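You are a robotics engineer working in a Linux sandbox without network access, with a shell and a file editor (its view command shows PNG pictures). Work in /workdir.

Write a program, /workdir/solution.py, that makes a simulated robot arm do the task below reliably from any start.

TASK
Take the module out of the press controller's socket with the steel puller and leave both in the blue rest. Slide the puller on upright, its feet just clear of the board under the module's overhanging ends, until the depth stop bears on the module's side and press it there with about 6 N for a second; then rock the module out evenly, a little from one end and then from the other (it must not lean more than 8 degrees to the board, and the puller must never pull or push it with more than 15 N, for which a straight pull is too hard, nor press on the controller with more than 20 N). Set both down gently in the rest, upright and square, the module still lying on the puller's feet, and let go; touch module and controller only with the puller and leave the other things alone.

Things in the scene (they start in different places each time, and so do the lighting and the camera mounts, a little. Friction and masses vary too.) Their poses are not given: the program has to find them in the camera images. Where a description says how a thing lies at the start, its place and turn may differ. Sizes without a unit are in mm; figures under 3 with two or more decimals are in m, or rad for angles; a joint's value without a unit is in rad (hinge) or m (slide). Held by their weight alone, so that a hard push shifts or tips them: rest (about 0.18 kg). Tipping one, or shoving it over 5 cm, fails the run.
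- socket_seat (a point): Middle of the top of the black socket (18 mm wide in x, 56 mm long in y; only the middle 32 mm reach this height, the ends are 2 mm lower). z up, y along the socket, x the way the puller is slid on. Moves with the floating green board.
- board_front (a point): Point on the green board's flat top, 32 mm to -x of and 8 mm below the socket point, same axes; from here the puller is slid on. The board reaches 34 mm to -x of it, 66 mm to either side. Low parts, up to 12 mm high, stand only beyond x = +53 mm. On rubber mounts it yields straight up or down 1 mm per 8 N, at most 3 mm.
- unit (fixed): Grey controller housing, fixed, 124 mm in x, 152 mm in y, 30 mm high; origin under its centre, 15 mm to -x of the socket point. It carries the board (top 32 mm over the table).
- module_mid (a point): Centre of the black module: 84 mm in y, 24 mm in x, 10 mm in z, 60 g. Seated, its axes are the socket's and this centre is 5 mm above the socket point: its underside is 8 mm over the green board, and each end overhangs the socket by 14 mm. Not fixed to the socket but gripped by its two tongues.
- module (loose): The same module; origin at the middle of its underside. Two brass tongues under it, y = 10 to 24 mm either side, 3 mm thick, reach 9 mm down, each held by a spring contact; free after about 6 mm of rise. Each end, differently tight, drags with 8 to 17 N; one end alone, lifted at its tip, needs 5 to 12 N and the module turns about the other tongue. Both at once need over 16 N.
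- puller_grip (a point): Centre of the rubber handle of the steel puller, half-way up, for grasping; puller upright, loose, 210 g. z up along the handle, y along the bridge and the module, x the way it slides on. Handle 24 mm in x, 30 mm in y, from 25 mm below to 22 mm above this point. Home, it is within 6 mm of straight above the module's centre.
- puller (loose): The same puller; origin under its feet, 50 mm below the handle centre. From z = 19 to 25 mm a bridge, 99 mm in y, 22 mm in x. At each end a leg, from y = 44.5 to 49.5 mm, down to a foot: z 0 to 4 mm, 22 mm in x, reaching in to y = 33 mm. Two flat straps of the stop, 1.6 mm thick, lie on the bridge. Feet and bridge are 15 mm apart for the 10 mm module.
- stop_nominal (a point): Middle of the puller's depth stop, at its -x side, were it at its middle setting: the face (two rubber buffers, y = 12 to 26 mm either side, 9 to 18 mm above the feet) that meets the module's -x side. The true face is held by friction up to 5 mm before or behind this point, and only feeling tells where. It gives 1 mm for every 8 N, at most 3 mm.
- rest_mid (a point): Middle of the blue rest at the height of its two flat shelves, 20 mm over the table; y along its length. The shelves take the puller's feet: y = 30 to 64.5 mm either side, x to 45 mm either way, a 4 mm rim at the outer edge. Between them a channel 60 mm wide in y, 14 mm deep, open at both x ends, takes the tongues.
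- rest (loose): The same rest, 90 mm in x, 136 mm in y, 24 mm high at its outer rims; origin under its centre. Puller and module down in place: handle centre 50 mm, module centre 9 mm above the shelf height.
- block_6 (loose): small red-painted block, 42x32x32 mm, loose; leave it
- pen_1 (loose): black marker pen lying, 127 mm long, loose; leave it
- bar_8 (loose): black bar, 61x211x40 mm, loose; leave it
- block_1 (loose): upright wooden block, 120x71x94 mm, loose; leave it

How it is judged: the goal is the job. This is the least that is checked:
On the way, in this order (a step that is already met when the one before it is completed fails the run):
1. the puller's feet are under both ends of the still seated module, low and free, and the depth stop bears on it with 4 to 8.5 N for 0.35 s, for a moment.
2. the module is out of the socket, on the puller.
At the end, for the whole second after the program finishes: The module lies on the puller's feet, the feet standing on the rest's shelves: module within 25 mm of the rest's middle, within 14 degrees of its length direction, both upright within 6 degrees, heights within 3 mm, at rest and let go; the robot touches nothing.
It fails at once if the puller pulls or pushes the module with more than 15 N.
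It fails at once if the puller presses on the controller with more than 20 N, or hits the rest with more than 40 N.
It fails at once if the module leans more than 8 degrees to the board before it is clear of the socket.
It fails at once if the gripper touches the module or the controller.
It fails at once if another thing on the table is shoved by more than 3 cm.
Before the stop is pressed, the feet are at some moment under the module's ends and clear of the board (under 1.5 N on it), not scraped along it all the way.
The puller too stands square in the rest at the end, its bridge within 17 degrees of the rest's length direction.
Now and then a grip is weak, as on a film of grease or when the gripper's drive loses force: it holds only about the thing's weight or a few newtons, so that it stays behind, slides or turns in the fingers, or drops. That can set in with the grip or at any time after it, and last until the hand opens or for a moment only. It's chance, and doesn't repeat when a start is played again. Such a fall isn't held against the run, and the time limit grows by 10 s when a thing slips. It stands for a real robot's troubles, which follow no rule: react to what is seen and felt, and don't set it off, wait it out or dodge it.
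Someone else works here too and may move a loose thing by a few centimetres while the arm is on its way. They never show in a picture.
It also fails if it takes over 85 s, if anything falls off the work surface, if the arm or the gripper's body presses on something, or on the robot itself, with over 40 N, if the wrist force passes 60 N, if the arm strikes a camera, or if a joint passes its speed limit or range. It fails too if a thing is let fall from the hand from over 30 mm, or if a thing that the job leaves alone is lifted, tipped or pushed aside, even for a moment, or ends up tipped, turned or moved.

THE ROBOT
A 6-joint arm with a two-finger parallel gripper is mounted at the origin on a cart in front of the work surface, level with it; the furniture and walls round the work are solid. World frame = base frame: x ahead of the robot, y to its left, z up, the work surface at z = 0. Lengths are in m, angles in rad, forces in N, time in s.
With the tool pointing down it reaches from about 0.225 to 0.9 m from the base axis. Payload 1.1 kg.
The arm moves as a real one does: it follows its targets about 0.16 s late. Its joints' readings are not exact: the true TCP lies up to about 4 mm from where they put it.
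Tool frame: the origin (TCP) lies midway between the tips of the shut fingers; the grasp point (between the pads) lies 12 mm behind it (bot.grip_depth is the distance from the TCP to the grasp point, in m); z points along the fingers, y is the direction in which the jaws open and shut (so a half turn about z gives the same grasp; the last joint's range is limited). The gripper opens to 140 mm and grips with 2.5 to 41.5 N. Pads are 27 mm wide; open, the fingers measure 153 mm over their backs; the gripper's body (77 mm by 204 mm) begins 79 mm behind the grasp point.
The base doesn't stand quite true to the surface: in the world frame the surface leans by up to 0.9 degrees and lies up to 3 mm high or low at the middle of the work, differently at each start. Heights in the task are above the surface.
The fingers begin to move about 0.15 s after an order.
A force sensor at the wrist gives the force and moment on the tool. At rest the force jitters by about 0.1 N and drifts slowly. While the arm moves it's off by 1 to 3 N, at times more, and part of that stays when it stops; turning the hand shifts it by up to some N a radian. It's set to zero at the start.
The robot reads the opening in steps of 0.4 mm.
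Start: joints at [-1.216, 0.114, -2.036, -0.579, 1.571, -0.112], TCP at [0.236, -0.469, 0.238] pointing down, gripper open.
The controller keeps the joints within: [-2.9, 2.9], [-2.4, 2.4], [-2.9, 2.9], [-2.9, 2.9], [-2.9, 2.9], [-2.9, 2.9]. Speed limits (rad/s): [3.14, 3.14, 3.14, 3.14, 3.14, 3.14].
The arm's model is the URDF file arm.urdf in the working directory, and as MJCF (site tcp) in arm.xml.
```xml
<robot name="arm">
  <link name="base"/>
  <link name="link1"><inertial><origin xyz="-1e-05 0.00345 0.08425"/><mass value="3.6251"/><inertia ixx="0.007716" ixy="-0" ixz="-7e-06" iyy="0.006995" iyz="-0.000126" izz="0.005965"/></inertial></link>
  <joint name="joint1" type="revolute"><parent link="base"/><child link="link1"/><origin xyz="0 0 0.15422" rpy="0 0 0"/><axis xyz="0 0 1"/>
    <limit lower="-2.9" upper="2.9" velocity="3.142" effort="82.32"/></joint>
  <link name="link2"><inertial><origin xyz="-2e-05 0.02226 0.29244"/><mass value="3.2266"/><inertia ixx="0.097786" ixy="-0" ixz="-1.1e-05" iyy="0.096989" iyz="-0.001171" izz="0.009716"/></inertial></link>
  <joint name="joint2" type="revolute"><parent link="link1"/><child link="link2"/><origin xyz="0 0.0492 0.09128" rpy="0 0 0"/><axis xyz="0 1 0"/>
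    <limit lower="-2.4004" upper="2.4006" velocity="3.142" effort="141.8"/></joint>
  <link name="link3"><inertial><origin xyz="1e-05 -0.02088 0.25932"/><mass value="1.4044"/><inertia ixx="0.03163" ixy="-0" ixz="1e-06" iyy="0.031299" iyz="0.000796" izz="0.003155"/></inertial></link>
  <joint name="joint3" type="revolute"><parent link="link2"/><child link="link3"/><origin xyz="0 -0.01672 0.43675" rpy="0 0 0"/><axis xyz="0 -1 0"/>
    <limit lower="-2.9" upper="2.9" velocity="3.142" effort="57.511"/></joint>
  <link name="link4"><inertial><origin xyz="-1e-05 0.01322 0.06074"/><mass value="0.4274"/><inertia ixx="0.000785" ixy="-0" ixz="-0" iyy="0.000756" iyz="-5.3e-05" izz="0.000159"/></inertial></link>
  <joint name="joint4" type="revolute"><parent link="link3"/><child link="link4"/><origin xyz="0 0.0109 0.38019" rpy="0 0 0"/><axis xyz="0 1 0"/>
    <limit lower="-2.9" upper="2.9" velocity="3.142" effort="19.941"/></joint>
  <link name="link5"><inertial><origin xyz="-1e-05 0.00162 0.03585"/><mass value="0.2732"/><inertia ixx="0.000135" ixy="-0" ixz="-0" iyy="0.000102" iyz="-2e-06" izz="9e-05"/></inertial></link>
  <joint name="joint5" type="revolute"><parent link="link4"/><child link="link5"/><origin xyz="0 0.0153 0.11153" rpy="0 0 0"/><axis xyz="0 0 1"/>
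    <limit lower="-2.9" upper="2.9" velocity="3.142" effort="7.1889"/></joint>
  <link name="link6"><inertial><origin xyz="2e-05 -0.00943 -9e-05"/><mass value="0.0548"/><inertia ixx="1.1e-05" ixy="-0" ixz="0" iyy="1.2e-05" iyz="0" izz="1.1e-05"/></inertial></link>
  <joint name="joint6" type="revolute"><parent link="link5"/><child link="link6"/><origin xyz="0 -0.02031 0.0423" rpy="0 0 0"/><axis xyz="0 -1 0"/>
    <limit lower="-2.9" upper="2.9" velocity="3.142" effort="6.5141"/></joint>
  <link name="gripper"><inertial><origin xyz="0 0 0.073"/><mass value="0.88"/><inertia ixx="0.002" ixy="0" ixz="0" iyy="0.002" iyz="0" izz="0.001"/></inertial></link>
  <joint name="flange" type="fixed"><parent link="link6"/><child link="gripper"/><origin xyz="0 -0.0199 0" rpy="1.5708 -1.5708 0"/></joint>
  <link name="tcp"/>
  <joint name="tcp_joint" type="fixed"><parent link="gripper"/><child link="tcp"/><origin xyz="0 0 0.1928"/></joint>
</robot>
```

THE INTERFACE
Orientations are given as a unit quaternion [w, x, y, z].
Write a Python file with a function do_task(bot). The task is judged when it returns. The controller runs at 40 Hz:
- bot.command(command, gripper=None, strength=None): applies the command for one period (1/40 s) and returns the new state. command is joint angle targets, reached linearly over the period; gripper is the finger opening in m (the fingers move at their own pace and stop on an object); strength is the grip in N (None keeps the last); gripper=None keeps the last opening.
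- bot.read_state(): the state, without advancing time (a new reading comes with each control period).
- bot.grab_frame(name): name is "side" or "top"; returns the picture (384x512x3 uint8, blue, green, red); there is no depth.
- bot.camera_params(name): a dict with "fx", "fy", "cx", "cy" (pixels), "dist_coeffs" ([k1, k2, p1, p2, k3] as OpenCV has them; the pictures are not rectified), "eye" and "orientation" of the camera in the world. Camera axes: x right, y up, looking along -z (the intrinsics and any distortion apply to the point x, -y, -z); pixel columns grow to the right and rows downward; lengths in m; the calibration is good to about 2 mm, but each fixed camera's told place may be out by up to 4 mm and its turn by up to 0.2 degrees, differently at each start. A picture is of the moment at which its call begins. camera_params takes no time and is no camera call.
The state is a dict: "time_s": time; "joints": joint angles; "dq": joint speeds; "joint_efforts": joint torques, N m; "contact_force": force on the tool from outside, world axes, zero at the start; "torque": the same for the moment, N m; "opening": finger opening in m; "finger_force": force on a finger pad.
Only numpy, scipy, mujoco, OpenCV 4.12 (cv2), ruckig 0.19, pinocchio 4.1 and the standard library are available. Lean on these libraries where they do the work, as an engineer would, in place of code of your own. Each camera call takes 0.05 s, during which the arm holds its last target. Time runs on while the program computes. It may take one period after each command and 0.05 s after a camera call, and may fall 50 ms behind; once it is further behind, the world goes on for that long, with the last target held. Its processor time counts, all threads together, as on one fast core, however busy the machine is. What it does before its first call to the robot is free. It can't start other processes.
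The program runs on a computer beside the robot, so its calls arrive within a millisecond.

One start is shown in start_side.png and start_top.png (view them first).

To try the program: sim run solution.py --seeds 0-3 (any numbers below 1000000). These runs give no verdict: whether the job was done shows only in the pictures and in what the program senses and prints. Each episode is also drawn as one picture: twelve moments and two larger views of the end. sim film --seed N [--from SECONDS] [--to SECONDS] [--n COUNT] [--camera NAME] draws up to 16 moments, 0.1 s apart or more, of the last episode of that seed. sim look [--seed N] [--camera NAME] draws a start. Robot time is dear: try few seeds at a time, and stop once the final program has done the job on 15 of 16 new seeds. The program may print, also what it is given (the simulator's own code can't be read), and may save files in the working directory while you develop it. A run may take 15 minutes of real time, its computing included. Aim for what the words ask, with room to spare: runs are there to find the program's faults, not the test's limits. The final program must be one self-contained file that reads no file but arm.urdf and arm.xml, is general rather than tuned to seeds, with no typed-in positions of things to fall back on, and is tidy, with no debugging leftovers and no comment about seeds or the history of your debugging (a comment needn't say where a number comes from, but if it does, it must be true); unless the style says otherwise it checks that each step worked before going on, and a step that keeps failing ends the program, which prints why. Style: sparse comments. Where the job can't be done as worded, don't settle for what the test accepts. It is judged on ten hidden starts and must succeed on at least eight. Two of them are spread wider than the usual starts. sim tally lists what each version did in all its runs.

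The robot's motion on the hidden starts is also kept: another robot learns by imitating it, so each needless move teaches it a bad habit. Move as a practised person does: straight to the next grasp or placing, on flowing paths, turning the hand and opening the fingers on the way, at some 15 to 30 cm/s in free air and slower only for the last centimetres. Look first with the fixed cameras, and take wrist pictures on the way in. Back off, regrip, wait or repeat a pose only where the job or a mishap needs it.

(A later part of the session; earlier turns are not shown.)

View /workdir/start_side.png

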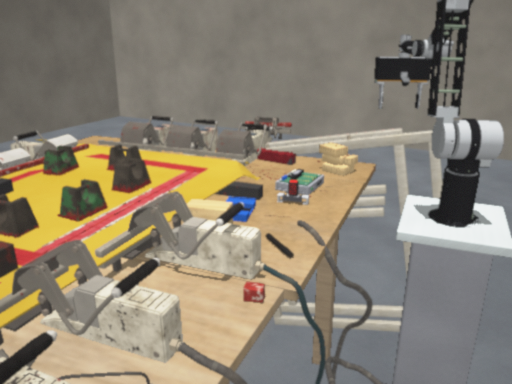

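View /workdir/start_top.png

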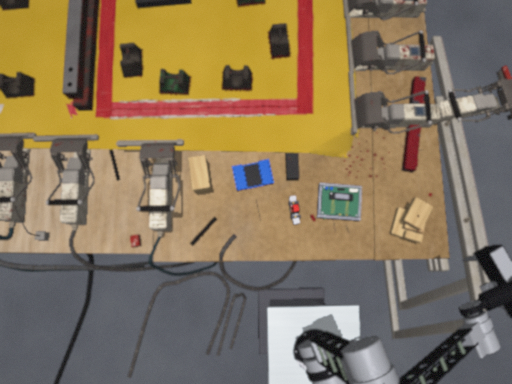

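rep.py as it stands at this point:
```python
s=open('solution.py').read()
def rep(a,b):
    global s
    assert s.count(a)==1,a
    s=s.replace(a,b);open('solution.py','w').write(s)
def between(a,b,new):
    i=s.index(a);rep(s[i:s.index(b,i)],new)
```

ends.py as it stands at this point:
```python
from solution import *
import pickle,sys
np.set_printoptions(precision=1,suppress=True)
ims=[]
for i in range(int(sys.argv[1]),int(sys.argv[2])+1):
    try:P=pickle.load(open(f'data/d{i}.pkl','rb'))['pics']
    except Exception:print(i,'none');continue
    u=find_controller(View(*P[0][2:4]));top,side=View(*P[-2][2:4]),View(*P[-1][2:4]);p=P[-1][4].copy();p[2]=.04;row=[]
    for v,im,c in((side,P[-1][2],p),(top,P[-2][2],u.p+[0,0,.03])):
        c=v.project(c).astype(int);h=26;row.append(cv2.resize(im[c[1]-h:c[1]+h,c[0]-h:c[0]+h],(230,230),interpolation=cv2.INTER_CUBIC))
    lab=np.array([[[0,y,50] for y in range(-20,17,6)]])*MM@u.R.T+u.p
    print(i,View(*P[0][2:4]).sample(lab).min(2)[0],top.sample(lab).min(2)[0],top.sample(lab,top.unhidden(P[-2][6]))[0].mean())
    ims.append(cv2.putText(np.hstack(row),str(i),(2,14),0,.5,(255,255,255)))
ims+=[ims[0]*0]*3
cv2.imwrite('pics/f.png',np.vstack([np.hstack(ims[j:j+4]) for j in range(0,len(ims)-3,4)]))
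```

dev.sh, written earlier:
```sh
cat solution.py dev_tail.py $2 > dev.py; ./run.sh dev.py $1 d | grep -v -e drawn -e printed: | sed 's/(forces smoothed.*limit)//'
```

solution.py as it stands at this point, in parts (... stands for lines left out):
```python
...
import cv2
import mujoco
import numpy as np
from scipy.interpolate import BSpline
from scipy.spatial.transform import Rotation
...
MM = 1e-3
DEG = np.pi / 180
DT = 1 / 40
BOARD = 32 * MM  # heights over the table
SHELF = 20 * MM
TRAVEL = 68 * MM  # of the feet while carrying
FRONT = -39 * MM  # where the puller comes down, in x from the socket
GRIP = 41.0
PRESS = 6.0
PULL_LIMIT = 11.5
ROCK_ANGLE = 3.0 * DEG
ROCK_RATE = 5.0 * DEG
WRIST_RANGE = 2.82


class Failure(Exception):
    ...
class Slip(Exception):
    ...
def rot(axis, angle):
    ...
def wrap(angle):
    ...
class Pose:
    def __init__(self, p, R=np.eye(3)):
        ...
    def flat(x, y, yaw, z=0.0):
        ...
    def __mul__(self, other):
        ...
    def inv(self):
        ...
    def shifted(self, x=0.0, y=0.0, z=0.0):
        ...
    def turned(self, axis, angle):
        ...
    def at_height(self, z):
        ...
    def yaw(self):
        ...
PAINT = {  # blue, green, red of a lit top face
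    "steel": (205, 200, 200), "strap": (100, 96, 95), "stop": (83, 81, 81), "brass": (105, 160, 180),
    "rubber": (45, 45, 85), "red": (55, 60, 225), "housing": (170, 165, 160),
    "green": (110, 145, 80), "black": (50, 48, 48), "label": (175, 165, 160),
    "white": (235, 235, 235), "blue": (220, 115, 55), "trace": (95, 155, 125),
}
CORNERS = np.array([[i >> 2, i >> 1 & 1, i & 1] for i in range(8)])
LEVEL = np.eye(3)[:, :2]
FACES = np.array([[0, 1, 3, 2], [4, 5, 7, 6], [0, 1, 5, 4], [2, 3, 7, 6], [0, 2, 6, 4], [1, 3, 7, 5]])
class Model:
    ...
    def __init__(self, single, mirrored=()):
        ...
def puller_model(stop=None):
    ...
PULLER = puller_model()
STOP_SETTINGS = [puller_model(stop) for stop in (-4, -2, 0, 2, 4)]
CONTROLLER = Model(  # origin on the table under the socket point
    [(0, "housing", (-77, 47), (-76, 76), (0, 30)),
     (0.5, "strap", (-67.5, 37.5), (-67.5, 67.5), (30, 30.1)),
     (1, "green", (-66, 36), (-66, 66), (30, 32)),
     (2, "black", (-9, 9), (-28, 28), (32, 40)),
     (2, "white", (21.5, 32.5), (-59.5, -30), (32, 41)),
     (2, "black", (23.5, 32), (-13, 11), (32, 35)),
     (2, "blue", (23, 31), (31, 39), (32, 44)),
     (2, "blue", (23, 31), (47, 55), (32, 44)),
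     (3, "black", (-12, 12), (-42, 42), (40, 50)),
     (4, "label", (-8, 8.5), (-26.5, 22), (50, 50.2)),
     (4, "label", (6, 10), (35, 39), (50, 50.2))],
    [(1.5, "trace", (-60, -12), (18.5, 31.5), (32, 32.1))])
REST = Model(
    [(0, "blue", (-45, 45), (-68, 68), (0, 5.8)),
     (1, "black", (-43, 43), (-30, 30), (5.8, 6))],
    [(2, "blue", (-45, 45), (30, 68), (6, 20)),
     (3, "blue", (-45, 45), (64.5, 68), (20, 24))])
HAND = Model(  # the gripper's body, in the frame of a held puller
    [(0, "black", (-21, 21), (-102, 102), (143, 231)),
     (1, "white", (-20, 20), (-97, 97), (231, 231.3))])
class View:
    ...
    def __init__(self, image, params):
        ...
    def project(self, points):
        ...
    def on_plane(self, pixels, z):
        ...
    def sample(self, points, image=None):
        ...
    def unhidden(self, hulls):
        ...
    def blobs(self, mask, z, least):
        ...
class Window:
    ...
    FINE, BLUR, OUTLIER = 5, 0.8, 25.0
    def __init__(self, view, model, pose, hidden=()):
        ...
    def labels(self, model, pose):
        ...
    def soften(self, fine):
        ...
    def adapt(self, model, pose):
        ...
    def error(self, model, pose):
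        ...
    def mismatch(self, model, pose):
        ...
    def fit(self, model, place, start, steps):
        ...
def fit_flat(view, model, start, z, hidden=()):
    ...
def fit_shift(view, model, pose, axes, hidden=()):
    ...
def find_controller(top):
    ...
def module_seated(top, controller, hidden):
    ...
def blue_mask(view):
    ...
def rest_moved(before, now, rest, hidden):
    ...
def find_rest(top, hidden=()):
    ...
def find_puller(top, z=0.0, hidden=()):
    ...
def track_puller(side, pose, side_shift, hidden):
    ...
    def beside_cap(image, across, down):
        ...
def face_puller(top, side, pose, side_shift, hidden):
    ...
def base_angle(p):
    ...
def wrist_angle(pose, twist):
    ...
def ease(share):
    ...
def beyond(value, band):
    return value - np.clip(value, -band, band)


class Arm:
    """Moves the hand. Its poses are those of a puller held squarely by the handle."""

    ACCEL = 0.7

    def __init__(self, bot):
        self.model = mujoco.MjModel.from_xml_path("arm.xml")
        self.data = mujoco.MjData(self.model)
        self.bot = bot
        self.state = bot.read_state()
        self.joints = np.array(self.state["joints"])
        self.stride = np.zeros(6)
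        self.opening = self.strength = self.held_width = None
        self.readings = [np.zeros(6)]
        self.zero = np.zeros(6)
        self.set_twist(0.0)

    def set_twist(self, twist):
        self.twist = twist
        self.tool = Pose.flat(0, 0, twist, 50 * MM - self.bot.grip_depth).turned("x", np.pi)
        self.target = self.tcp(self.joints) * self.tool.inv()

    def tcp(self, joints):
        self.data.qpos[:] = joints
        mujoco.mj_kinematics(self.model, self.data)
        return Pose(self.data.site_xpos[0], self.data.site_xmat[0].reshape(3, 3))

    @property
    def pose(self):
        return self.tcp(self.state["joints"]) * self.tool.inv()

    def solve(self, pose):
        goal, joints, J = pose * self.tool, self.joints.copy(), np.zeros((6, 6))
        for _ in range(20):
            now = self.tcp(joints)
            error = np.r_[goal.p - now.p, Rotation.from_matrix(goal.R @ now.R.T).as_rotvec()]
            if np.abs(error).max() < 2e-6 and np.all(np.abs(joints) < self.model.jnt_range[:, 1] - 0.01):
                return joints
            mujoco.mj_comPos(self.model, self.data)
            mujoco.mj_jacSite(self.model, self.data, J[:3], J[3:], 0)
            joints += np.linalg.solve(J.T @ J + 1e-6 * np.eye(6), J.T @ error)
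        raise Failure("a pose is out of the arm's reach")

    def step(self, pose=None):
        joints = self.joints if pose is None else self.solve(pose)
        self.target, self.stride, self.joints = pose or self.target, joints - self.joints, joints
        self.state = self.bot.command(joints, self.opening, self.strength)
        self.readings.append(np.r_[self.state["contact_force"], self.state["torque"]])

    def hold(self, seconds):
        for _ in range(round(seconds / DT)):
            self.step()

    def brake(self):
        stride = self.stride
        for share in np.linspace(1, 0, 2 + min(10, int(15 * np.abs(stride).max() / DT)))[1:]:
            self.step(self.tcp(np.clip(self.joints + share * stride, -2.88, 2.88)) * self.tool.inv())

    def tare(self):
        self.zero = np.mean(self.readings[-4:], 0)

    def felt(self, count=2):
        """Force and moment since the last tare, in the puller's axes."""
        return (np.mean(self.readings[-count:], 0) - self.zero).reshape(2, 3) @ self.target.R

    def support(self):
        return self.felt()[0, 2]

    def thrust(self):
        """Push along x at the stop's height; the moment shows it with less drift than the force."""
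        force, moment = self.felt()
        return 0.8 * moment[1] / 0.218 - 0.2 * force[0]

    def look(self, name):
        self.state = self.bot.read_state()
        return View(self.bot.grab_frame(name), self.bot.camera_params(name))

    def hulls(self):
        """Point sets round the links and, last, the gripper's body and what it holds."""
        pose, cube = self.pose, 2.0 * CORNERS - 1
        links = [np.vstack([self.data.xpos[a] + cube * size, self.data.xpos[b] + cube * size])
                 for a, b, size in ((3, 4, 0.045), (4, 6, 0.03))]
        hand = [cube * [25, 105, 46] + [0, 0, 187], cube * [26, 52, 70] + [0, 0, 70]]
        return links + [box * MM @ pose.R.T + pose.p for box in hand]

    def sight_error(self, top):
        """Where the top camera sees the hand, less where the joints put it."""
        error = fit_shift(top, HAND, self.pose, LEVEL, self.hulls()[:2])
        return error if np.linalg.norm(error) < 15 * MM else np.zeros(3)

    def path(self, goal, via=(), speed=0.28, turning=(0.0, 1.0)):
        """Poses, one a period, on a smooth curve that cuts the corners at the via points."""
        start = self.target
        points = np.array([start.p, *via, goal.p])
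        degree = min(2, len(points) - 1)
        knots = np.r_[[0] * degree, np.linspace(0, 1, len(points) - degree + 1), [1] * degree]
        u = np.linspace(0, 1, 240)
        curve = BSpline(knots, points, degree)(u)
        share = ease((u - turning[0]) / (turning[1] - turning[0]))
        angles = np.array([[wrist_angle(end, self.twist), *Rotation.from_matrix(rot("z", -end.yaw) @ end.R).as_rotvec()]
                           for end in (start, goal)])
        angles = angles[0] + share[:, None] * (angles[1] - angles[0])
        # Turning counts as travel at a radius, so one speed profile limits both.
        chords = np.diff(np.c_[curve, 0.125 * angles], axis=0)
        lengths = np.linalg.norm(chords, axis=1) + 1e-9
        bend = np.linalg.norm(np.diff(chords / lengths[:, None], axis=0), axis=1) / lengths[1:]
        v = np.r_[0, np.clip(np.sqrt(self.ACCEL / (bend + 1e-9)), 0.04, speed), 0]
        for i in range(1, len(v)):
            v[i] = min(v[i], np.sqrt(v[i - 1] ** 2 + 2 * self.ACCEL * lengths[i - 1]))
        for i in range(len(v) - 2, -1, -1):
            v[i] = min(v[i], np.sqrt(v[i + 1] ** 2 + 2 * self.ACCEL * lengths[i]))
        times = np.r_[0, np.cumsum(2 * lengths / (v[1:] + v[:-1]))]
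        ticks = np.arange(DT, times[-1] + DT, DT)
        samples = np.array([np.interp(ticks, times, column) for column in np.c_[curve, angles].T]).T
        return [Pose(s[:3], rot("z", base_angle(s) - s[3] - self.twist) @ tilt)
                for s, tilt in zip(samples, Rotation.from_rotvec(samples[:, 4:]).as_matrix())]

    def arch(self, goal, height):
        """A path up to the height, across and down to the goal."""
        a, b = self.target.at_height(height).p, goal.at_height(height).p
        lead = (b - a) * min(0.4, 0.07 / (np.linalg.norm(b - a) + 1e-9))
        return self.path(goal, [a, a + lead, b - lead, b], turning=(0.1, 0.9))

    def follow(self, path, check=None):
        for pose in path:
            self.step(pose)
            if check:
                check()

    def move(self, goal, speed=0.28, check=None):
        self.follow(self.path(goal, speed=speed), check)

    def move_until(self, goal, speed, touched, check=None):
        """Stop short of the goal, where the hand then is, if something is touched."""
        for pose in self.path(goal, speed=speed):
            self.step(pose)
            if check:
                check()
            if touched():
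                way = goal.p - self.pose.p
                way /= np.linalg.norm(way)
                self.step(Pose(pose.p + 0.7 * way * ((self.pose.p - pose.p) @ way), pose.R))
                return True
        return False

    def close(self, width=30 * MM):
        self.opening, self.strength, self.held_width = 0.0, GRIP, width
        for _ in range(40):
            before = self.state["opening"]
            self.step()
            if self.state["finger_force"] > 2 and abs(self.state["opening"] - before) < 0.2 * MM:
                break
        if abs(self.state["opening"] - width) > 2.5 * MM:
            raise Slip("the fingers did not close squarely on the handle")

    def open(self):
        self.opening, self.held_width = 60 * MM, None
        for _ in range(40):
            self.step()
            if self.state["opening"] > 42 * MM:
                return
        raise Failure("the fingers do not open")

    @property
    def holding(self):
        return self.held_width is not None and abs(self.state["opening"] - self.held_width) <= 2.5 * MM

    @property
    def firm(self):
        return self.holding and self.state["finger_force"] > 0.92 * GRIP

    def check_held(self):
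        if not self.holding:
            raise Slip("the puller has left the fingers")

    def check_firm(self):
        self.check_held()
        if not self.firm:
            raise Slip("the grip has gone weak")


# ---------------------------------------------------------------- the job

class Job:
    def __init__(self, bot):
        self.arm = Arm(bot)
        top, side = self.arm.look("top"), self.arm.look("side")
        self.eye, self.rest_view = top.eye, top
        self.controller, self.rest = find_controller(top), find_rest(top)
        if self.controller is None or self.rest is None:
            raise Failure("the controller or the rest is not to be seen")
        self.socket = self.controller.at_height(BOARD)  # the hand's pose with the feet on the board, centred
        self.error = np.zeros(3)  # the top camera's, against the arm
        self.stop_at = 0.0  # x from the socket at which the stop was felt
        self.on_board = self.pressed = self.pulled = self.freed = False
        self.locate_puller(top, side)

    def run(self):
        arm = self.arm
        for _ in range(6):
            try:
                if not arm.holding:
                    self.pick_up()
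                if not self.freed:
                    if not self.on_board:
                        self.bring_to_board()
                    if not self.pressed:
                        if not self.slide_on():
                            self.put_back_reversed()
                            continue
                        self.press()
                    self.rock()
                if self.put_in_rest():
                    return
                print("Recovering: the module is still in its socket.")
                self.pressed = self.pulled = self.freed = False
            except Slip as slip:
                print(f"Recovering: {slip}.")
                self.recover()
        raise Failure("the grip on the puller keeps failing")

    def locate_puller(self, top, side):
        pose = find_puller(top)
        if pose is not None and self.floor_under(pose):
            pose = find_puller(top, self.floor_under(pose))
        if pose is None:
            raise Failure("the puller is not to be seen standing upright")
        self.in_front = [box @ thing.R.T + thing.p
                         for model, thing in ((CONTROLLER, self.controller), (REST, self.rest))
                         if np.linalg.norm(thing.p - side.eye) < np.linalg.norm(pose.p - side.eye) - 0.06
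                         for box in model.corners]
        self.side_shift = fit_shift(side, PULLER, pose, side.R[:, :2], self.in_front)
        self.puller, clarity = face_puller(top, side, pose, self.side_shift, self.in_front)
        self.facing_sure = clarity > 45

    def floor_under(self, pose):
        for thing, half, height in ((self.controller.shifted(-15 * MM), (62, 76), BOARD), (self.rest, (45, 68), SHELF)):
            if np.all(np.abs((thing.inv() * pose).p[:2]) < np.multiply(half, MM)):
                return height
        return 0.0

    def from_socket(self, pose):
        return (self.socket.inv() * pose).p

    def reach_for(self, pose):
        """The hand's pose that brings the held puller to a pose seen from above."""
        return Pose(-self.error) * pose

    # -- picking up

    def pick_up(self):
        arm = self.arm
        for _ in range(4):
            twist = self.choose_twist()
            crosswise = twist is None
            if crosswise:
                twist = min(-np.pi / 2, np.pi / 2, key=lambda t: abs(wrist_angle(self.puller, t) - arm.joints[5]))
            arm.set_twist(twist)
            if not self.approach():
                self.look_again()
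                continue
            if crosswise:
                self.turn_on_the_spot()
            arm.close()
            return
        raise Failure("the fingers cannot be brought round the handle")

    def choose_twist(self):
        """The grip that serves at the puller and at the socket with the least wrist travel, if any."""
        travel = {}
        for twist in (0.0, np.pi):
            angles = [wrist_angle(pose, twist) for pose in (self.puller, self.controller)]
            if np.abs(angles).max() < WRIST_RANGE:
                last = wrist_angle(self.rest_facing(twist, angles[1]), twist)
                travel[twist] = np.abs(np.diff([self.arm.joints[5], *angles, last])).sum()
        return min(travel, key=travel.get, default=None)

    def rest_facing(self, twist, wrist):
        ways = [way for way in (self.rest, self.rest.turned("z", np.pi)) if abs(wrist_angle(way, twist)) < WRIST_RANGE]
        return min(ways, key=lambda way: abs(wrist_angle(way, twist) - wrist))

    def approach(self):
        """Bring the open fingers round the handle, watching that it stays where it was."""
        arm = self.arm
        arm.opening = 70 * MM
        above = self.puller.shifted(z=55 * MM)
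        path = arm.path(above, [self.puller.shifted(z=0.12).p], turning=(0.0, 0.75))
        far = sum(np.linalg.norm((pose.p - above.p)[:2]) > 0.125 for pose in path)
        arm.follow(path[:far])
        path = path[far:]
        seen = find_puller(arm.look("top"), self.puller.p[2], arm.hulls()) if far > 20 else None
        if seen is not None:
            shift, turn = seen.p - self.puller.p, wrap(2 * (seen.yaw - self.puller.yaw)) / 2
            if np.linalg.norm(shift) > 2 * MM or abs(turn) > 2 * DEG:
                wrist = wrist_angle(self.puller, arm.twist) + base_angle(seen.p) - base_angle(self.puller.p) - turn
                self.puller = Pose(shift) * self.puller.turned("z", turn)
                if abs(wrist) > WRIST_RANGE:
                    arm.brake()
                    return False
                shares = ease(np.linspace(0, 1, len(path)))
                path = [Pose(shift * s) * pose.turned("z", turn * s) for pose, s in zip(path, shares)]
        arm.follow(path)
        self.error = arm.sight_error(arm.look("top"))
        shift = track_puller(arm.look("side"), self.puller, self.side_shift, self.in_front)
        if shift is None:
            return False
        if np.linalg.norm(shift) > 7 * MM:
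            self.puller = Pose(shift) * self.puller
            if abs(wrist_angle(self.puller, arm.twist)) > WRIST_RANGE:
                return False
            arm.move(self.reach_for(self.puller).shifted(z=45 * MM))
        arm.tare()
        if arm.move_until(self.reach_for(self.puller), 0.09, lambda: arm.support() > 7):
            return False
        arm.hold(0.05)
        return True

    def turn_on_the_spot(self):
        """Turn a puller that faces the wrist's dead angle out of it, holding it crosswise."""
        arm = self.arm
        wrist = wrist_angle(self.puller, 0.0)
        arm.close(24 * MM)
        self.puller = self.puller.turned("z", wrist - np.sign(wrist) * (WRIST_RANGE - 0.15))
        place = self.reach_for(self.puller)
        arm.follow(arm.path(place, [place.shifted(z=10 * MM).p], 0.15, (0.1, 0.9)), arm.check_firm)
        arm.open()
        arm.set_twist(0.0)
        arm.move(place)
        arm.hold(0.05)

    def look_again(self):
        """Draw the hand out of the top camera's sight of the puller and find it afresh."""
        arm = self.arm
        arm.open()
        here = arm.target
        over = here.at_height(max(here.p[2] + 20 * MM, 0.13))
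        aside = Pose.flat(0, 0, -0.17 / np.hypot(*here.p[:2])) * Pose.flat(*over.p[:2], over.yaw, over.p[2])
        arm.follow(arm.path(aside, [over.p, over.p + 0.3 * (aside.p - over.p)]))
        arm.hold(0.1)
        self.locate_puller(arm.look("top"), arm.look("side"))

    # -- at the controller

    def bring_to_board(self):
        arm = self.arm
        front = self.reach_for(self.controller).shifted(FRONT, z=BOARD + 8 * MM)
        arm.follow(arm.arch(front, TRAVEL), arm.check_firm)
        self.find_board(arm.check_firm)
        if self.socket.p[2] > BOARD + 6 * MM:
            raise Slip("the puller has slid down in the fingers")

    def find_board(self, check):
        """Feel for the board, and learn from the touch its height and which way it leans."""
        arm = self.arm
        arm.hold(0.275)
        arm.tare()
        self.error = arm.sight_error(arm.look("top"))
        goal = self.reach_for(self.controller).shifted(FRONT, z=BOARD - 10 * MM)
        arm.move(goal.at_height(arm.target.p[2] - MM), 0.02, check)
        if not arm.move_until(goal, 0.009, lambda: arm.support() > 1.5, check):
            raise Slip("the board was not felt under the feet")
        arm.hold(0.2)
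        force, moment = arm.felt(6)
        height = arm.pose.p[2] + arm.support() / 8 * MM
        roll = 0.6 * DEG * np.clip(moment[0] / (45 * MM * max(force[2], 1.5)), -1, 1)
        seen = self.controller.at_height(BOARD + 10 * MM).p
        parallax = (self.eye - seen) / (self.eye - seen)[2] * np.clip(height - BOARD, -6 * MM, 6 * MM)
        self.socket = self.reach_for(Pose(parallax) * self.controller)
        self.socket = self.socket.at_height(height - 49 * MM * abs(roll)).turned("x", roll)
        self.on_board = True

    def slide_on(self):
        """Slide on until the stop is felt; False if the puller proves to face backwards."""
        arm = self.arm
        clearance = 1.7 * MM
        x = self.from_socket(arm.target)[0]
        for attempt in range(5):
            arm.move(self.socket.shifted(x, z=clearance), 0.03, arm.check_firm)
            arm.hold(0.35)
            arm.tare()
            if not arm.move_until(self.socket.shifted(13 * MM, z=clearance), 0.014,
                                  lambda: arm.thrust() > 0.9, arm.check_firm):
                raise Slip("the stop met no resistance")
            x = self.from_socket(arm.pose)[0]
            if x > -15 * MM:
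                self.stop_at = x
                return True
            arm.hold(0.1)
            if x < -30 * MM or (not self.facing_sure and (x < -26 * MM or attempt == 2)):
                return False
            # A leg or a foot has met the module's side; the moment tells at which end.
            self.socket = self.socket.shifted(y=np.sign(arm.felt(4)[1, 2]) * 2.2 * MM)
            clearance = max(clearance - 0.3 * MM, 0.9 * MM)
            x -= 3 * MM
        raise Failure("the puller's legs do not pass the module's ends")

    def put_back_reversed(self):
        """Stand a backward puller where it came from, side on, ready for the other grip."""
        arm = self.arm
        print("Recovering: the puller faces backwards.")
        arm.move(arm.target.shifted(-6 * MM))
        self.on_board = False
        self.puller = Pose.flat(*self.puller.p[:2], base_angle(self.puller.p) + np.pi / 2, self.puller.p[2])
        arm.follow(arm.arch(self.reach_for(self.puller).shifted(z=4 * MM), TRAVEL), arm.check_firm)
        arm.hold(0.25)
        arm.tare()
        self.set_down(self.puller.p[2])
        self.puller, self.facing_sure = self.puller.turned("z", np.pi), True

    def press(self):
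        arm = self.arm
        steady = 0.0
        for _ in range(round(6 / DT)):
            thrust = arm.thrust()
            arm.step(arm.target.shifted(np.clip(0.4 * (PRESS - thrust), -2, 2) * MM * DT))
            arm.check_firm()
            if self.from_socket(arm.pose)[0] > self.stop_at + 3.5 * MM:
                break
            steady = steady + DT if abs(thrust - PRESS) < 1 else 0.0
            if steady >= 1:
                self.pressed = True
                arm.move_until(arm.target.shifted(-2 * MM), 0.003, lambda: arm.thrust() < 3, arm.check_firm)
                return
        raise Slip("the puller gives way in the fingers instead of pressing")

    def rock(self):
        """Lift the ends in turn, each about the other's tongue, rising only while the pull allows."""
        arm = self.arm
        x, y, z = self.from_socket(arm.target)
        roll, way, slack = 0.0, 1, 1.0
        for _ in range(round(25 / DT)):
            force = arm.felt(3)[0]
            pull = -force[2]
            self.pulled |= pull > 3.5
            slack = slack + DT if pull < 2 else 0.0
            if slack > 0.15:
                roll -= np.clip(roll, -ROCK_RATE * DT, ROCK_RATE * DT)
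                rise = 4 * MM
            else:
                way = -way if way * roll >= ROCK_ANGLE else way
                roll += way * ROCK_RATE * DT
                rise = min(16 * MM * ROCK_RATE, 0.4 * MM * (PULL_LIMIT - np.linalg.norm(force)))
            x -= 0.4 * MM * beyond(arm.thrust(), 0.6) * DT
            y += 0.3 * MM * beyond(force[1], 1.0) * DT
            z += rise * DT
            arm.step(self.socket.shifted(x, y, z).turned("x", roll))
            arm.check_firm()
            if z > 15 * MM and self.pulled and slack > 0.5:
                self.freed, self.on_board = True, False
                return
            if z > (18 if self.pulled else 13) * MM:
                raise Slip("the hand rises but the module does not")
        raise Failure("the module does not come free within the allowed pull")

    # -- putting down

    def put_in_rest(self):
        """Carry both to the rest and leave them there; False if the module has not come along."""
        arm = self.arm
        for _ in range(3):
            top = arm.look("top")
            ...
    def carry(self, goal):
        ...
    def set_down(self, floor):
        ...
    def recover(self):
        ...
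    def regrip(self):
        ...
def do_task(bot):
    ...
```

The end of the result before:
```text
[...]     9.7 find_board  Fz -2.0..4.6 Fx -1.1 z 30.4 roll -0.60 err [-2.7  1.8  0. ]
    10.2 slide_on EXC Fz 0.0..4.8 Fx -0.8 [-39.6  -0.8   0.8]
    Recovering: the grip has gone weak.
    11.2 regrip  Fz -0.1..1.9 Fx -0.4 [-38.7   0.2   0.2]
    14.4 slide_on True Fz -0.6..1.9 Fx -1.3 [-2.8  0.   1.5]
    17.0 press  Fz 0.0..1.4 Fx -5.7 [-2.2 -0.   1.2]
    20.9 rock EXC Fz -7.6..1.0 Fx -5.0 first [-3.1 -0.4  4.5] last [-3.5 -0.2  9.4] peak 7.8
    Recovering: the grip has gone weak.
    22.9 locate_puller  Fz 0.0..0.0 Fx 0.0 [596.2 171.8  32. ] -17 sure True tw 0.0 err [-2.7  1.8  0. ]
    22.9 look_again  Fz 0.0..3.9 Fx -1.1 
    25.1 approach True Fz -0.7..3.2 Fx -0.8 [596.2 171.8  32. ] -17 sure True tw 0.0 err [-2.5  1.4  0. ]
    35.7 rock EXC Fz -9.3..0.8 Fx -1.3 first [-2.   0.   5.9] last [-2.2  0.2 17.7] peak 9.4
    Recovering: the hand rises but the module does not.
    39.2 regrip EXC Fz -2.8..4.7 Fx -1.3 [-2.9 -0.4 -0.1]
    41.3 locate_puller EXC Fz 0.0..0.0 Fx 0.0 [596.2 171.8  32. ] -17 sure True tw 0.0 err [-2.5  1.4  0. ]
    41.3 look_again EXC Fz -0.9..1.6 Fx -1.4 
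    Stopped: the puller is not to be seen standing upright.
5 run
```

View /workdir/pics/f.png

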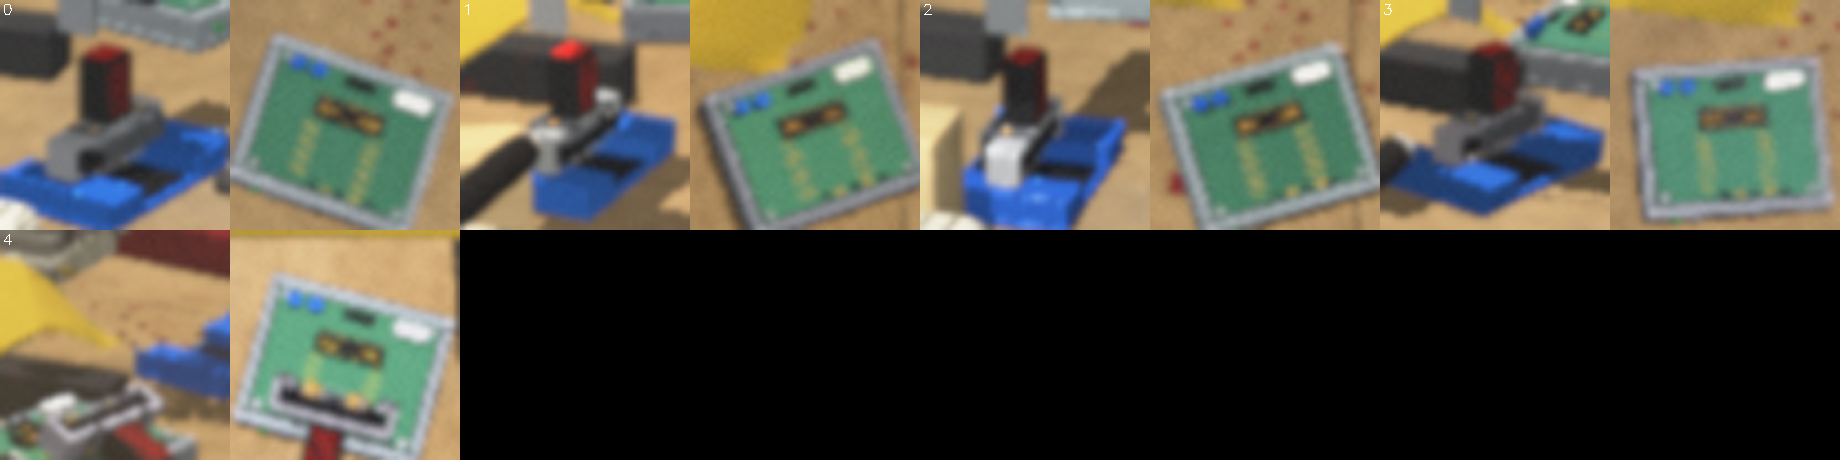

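```bash
cd /workdir; python3 plot.py d4 16 40
```

View /workdir/pics/plot.png

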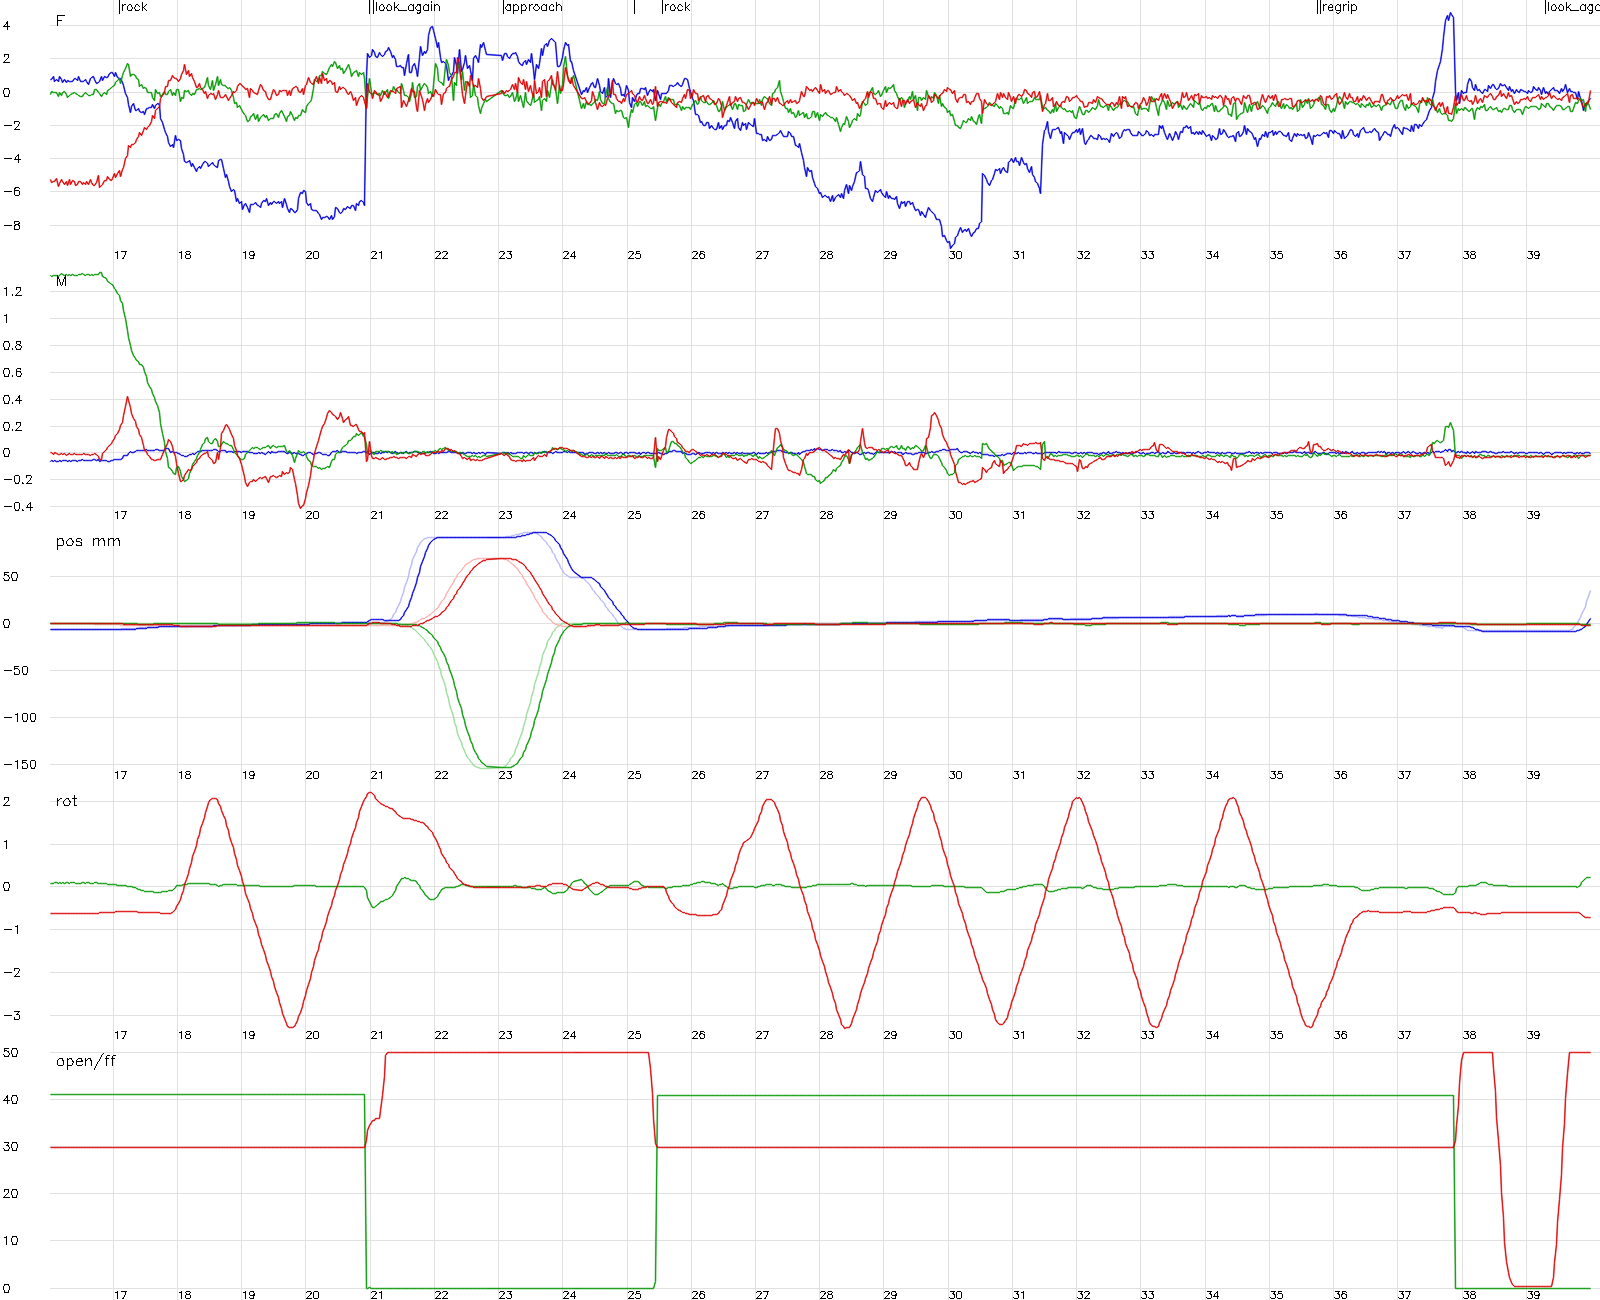

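```bash
cd /workdir; python3 - <<'E'
from rep import *
rep('''GRIP, width
''','''GRIP, width
        self.hold(0.175)  # the fingers have not reached the handle yet
        self.tare()
        self.zero[2] -= PULLER_WEIGHT
''')
rep("GRIP = 41.0\n","PULLER_WEIGHT = 2.06\nGRIP = 41.0\n")
between('''            arm.check_firm()
            if z > 15''','        raise Failure("the module does not come','''            loose = self.pulled and slack > 0.15 and z > 8 * MM
            (arm.check_held if loose else arm.check_firm)()
            if z > 13 * MM and not self.pulled or z > 18 * MM and self.still_caught():
                raise Slip("the hand rises but the module does not")
            if z > 18 * MM or z > 15 * MM and slack > 0.5:
                self.freed, self.on_board = True, False
                return
''')
rep('''    # -- putting down
''','''    def still_caught(self):
        """A caught module unloads the feet when they sink a little; a free one does not."""
        arm = self.arm
        before = arm.felt(12)[0, 2]
        arm.move(self.socket.shifted(*self.from_socket(arm.target)).shifted(z=-2.5 * MM), 0.01)
        arm.hold(0.5)
        return arm.felt(8)[0, 2] - before > 1

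    # -- putting down
''')
E
./dev.sh 4 inj.py; ./dev.sh 14-23 | grep -v -e locate_ -e press
```

```bash
cd /workdir; cp data/d4.pkl data/d24.pkl; python3 ends.py 14 24 >/dev/null; rm data/d24.pkl
```

View /workdir/pics/f.png

```text
seed 4: ran (36.33 s, 0.25 s of it while the program computed)
  peaks : {'wrist_N': 11.03, 'joint_speed': 0.57}
    MODE droprock
    0.1 locate_puller  Fz 0.0..0.0 Fx 0.0 [447.5 -32.8   0. ] 83 sure True tw 0.0 err [0. 0. 0.]
    3.7 approach True Fz -2.6..1.6 Fx -0.8 [447.5 -32.8   0. ] 83 sure True tw 0.0 err [-3.1  1.2  0. ]
    8.1 find_board  Fz -1.0..4.0 Fx -1.4 z 30.5 roll -0.60 err [-2.8  1.7  0. ]
    11.4 slide_on True Fz -0.2..4.2 Fx -1.5 [-2.2 -0.   1.5]
    13.2 press EXC Fz -0.4..0.9 Fx -1.7 [1.3 0.  1.7]
    Recovering: the puller gives way in the fingers instead of pressing.
    14.3 regrip  Fz -0.1..2.4 Fx -1.7 [-1.9 -0.2 -0. ]
    15.1 slide_on True Fz -0.3..1.9 Fx -2.3 [-1.4  0.5  1.8]
    17.2 press  Fz 0.0..2.0 Fx -5.4 [-1.2  0.3  1.6]
    21.1 rock EXC Fz -9.0..0.2 Fx -2.9 first [-2.4 -0.6  4.6] last [-2.3  0.4  9.4] peak 9.1
    Recovering: the grip has gone weak.
    23.1 locate_puller  Fz 0.0..0.0 Fx 0.0 [595.9 172.6  32. ] -18 sure True tw 0.0 err [-2.8  1.7  0. ]
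    23.1 look_again  Fz 0.0..3.3 Fx -1.6 
    25.3 approach True Fz -0.3..3.2 Fx -0.7 [595.9 172.6  32. ] -17 sure True tw 0.0 err [-2.4  1.5  0. ]
    30.4 rock  Fz -8.8..2.8 Fx -1.2 first [-3.1  0.1  7. ] last [-1.2  1.  11.7] peak 8.8
    34.9 set_down  Fz -0.0..6.3 Fx -1.2 z 75.3 err [-3.7  1.3  0. ]
1 run
seed 14: ran (32.37 s, 0.14 s of it while the program computed)
  peaks : {'wrist_N': 9.92, 'joint_speed': 0.7}
    3.6 approach True Fz -1.5..1.1 Fx -1.8 [446.5  11.3   0. ] -156 sure True tw 3.1 err [1.3 4.6 0. ]
    7.9 find_board  Fz -0.3..4.3 Fx -1.1 z 32.8 roll 0.60 err [1.8 3.9 0. ]
    11.3 slide_on True Fz -1.9..4.2 Fx -2.1 [-1.  -0.   1.5]
    26.0 rock  Fz -9.4..0.0 Fx -4.7 first [-0.7  0.2  2. ] last [-2.3 -0.3 16.2] peak 9.5
    31.0 set_down  Fz -0.4..6.8 Fx -0.9 z 74.0 err [0.6 5.6 0. ]
seed 15: ran (26.83 s, 0.18 s of it while the program computed)
  peaks : {'wrist_N': 10.54, 'joint_speed': 0.67}
    3.3 approach True Fz -1.2..1.7 Fx -1.5 [460.6 -85.8   0. ] 165 sure True tw 3.1 err [1.5 1.2 0. ]
    7.4 find_board  Fz -0.6..4.1 Fx -0.7 z 35.3 roll 0.25 err [1.4 3.2 0. ]
    10.6 slide_on True Fz -0.5..4.3 Fx -1.9 [-2.5  0.   1.4]
    20.0 rock  Fz -8.8..0.0 Fx -4.5 first [-2.6 -0.1  2.9] last [-2.8  0.3  9.8] peak 8.9
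    25.4 set_down  Fz -0.3..5.5 Fx -0.5 z 72.9 err [2.  1.9 0. ]
seed 16: ran (29.02 s, 0.14 s of it while the program computed)
  peaks : {'wrist_N': 12.54, 'joint_speed': 0.32}; upsets: ['puller was moved 20 mm at 2.0 s']
    3.8 approach True Fz -1.4..2.3 Fx -0.7 [552.8  27.5   0. ] -28 sure True tw 0.0 err [ 0.5 -2.8  0. ]
    Recovering: the grip has gone weak.
    7.7 regrip  Fz -0.4..14.7 Fx -1.8 [ -33.6 -155.3  -32. ]
    11.0 find_board  Fz -0.8..4.2 Fx -0.6 z 30.7 roll 0.52 err [ 0.1 -2.   0. ]
    14.2 slide_on True Fz -0.4..4.1 Fx -2.0 [-3.4 -0.   1.5]
    22.9 rock  Fz -7.5..0.1 Fx -4.5 first [-3.8  0.   4.4] last [-4.1  0.  10.6] peak 7.6
    27.6 set_down  Fz -0.4..6.7 Fx -1.0 z 75.0 err [ 0.8 -3.8  0. ]
seed 17: ran (26.17 s, 0.12 s of it while the program computed)
  peaks : {'wrist_N': 8.7, 'joint_speed': 0.64}
    3.8 approach True Fz -1.3..2.0 Fx -2.2 [503.4  54.2   0. ] 65 sure True tw 0.0 err [-1.   2.2  0. ]
    7.6 find_board  Fz -0.5..3.6 Fx -0.7 z 34.1 roll 0.30 err [-1.6  2.8  0. ]
    10.9 slide_on True Fz -0.8..3.5 Fx -2.5 [-2.   0.   1.4]
    19.4 rock  Fz -6.9..0.2 Fx -4.5 first [-2.4 -0.4  4.3] last [-2.8  0.4 10.7] peak 6.9
    24.8 set_down  Fz -0.0..5.7 Fx -1.0 z 71.9 err [-1.3  1.1  0. ]
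seed 18: ran (26.91 s, 0.11 s of it while the program computed)
  peaks : {'wrist_N': 10.93, 'joint_speed': 0.64}; upsets: ['puller was moved 35 mm at 2.4 s']
    4.4 approach True Fz -1.4..1.5 Fx -1.1 [536.6  95.9   0. ] -87 sure True tw 0.0 err [3.3 4.6 0. ]
    8.4 find_board  Fz -1.0..4.1 Fx -0.7 z 31.5 roll 0.31 err [2.8 5.5 0. ]
    12.0 slide_on True Fz -0.4..4.1 Fx -1.8 [2.7 0.  1.5]
    20.7 rock  Fz -8.8..1.2 Fx -4.3 first [ 1.8 -0.   4.9] last [ 2.1 -0.5 10.9] peak 9.1
    25.5 set_down  Fz -0.7..4.7 Fx -1.0 z 75.2 err [2.1 5.  0. ]
seed 19: ran (25.43 s, 0.16 s of it while the program computed)
  peaks : {'wrist_N': 11.42, 'joint_speed': 0.22}
    3.6 approach True Fz -2.0..1.5 Fx -1.8 [453.9  34.7   0. ] 1 sure False tw 0.0 err [3.8 4.8 0. ]
    7.1 find_board  Fz -1.1..4.3 Fx -0.9 z 31.6 roll 0.29 err [3.9 5.6 0. ]
    10.6 slide_on True Fz -0.4..4.2 Fx -2.1 [ 0.1 -0.   1.4]
    19.4 rock  Fz -9.6..0.6 Fx -3.7 first [-0.7 -0.   5.1] last [-0.3 -0.1 11.1] peak 9.7
    24.0 set_down  Fz -0.4..5.5 Fx -1.0 z 76.5 err [3.1 6.6 0. ]
seed 20: ran (26.16 s, 0.13 s of it while the program computed)
  peaks : {'wrist_N': 10.15, 'joint_speed': 0.63}; upsets: ['puller was moved 26 mm at 1.9 s']
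    4.0 approach True Fz -1.3..1.4 Fx -2.2 [443.9  25.1   0. ] -125 sure True tw 0.0 err [ 2.7 -6.3  0. ]
    8.0 find_board  Fz -0.5..3.9 Fx -3.9 z 34.6 roll -0.28 err [ 2.8 -6.2  0. ]
    11.4 slide_on True Fz -0.4..4.1 Fx -1.7 [-1.1 -0.   1.5]
    19.8 rock  Fz -8.2..0.7 Fx -4.7 first [-2.   0.3  4.9] last [-2.  -0.7 10.9] peak 8.3
    24.8 set_down  Fz -0.5..5.7 Fx -0.7 z 73.6 err [ 1.5 -3.3  0. ]
seed 21: ran (32.95 s, 0.2 s of it while the program computed)
  peaks : {'wrist_N': 8.56, 'joint_speed': 0.7}
    3.9 approach True Fz -1.3..1.2 Fx -1.8 [480.6  58.1   0. ] -162 sure True tw 1.6 err [ 1.6 -0.3  0. ]
    4.6 turn_on_the_spot EXC Fz -0.2..3.1 Fx -0.8 
    Recovering: the grip has gone weak.
    6.1 regrip EXC Fz -0.3..2.3 Fx -0.5 [-123.9 -107.4  -31.8]
    8.2 look_again  Fz 0.0..3.1 Fx -1.4 
    10.8 approach True Fz 0.0..3.4 Fx -1.6 [487.7  61.7   0. ] -152 sure True tw 0.0 err [5.3 3.6 0. ]
    15.2 find_board  Fz -1.0..3.4 Fx -0.9 z 30.3 roll 0.19 err [5.5 4.8 0. ]
    18.3 slide_on True Fz -0.7..3.5 Fx -2.4 [-5.7  0.   1.5]
    27.0 rock  Fz -7.0..0.5 Fx -4.5 first [-5.9 -0.2  3.3] last [-6.5  0.1  9.6] peak 7.1
    31.6 set_down  Fz -0.5..7.1 Fx -1.5 z 75.7 err [4.9 2.3 0. ]
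seed 22: ran (26.53 s, 0.11 s of it while the program computed)
  peaks : {'wrist_N': 11.15, 'joint_speed': 0.21}
    3.9 approach True Fz -1.6..1.8 Fx -1.4 [496.1  98.6   0. ] 54 sure True tw 0.0 err [ 1.8 -1.2  0. ]
    7.6 find_board  Fz -0.8..4.2 Fx -1.5 z 33.2 roll -0.30 err [ 0.5 -2.5  0. ]
    11.1 slide_on True Fz -0.6..4.0 Fx -1.5 [0.6 0.  1.4]
    19.9 rock  Fz -9.5..0.3 Fx -4.0 first [0.2 0.2 4.4] last [ 0.  -0.5 10.8] peak 9.7
    25.1 set_down  Fz -0.4..4.8 Fx -0.9 z 72.8 err [ 1.3 -0.4  0. ]
seed 23: ran (29.88 s, 0.13 s of it while the program computed)
  peaks : {'wrist_N': 10.56, 'joint_speed': 0.62}; upsets: ['puller was moved 27 mm at 1.9 s']
    3.8 approach True Fz -1.1..1.4 Fx -2.2 [443.4 109.8   0. ] 44 sure True tw 0.0 err [ 2.9 -1.3  0. ]
    7.6 find_board  Fz -0.6..3.9 Fx -0.6 z 31.6 roll -0.60 err [ 3.2 -0.2  0. ]
    11.4 slide_on True Fz -1.0..3.9 Fx -2.4 [4.4 0.  1.4]
    20.6 rock  Fz -9.5..0.8 Fx -4.5 first [ 3.6 -0.3  4.8] last [ 2.8  0.7 11.2] peak 9.5
    Recovering: the rest has been moved.
    28.5 set_down  Fz -0.2..8.0 Fx -1.5 z 75.7 err [ 3.5 -1.7  0. ]
10 run
```

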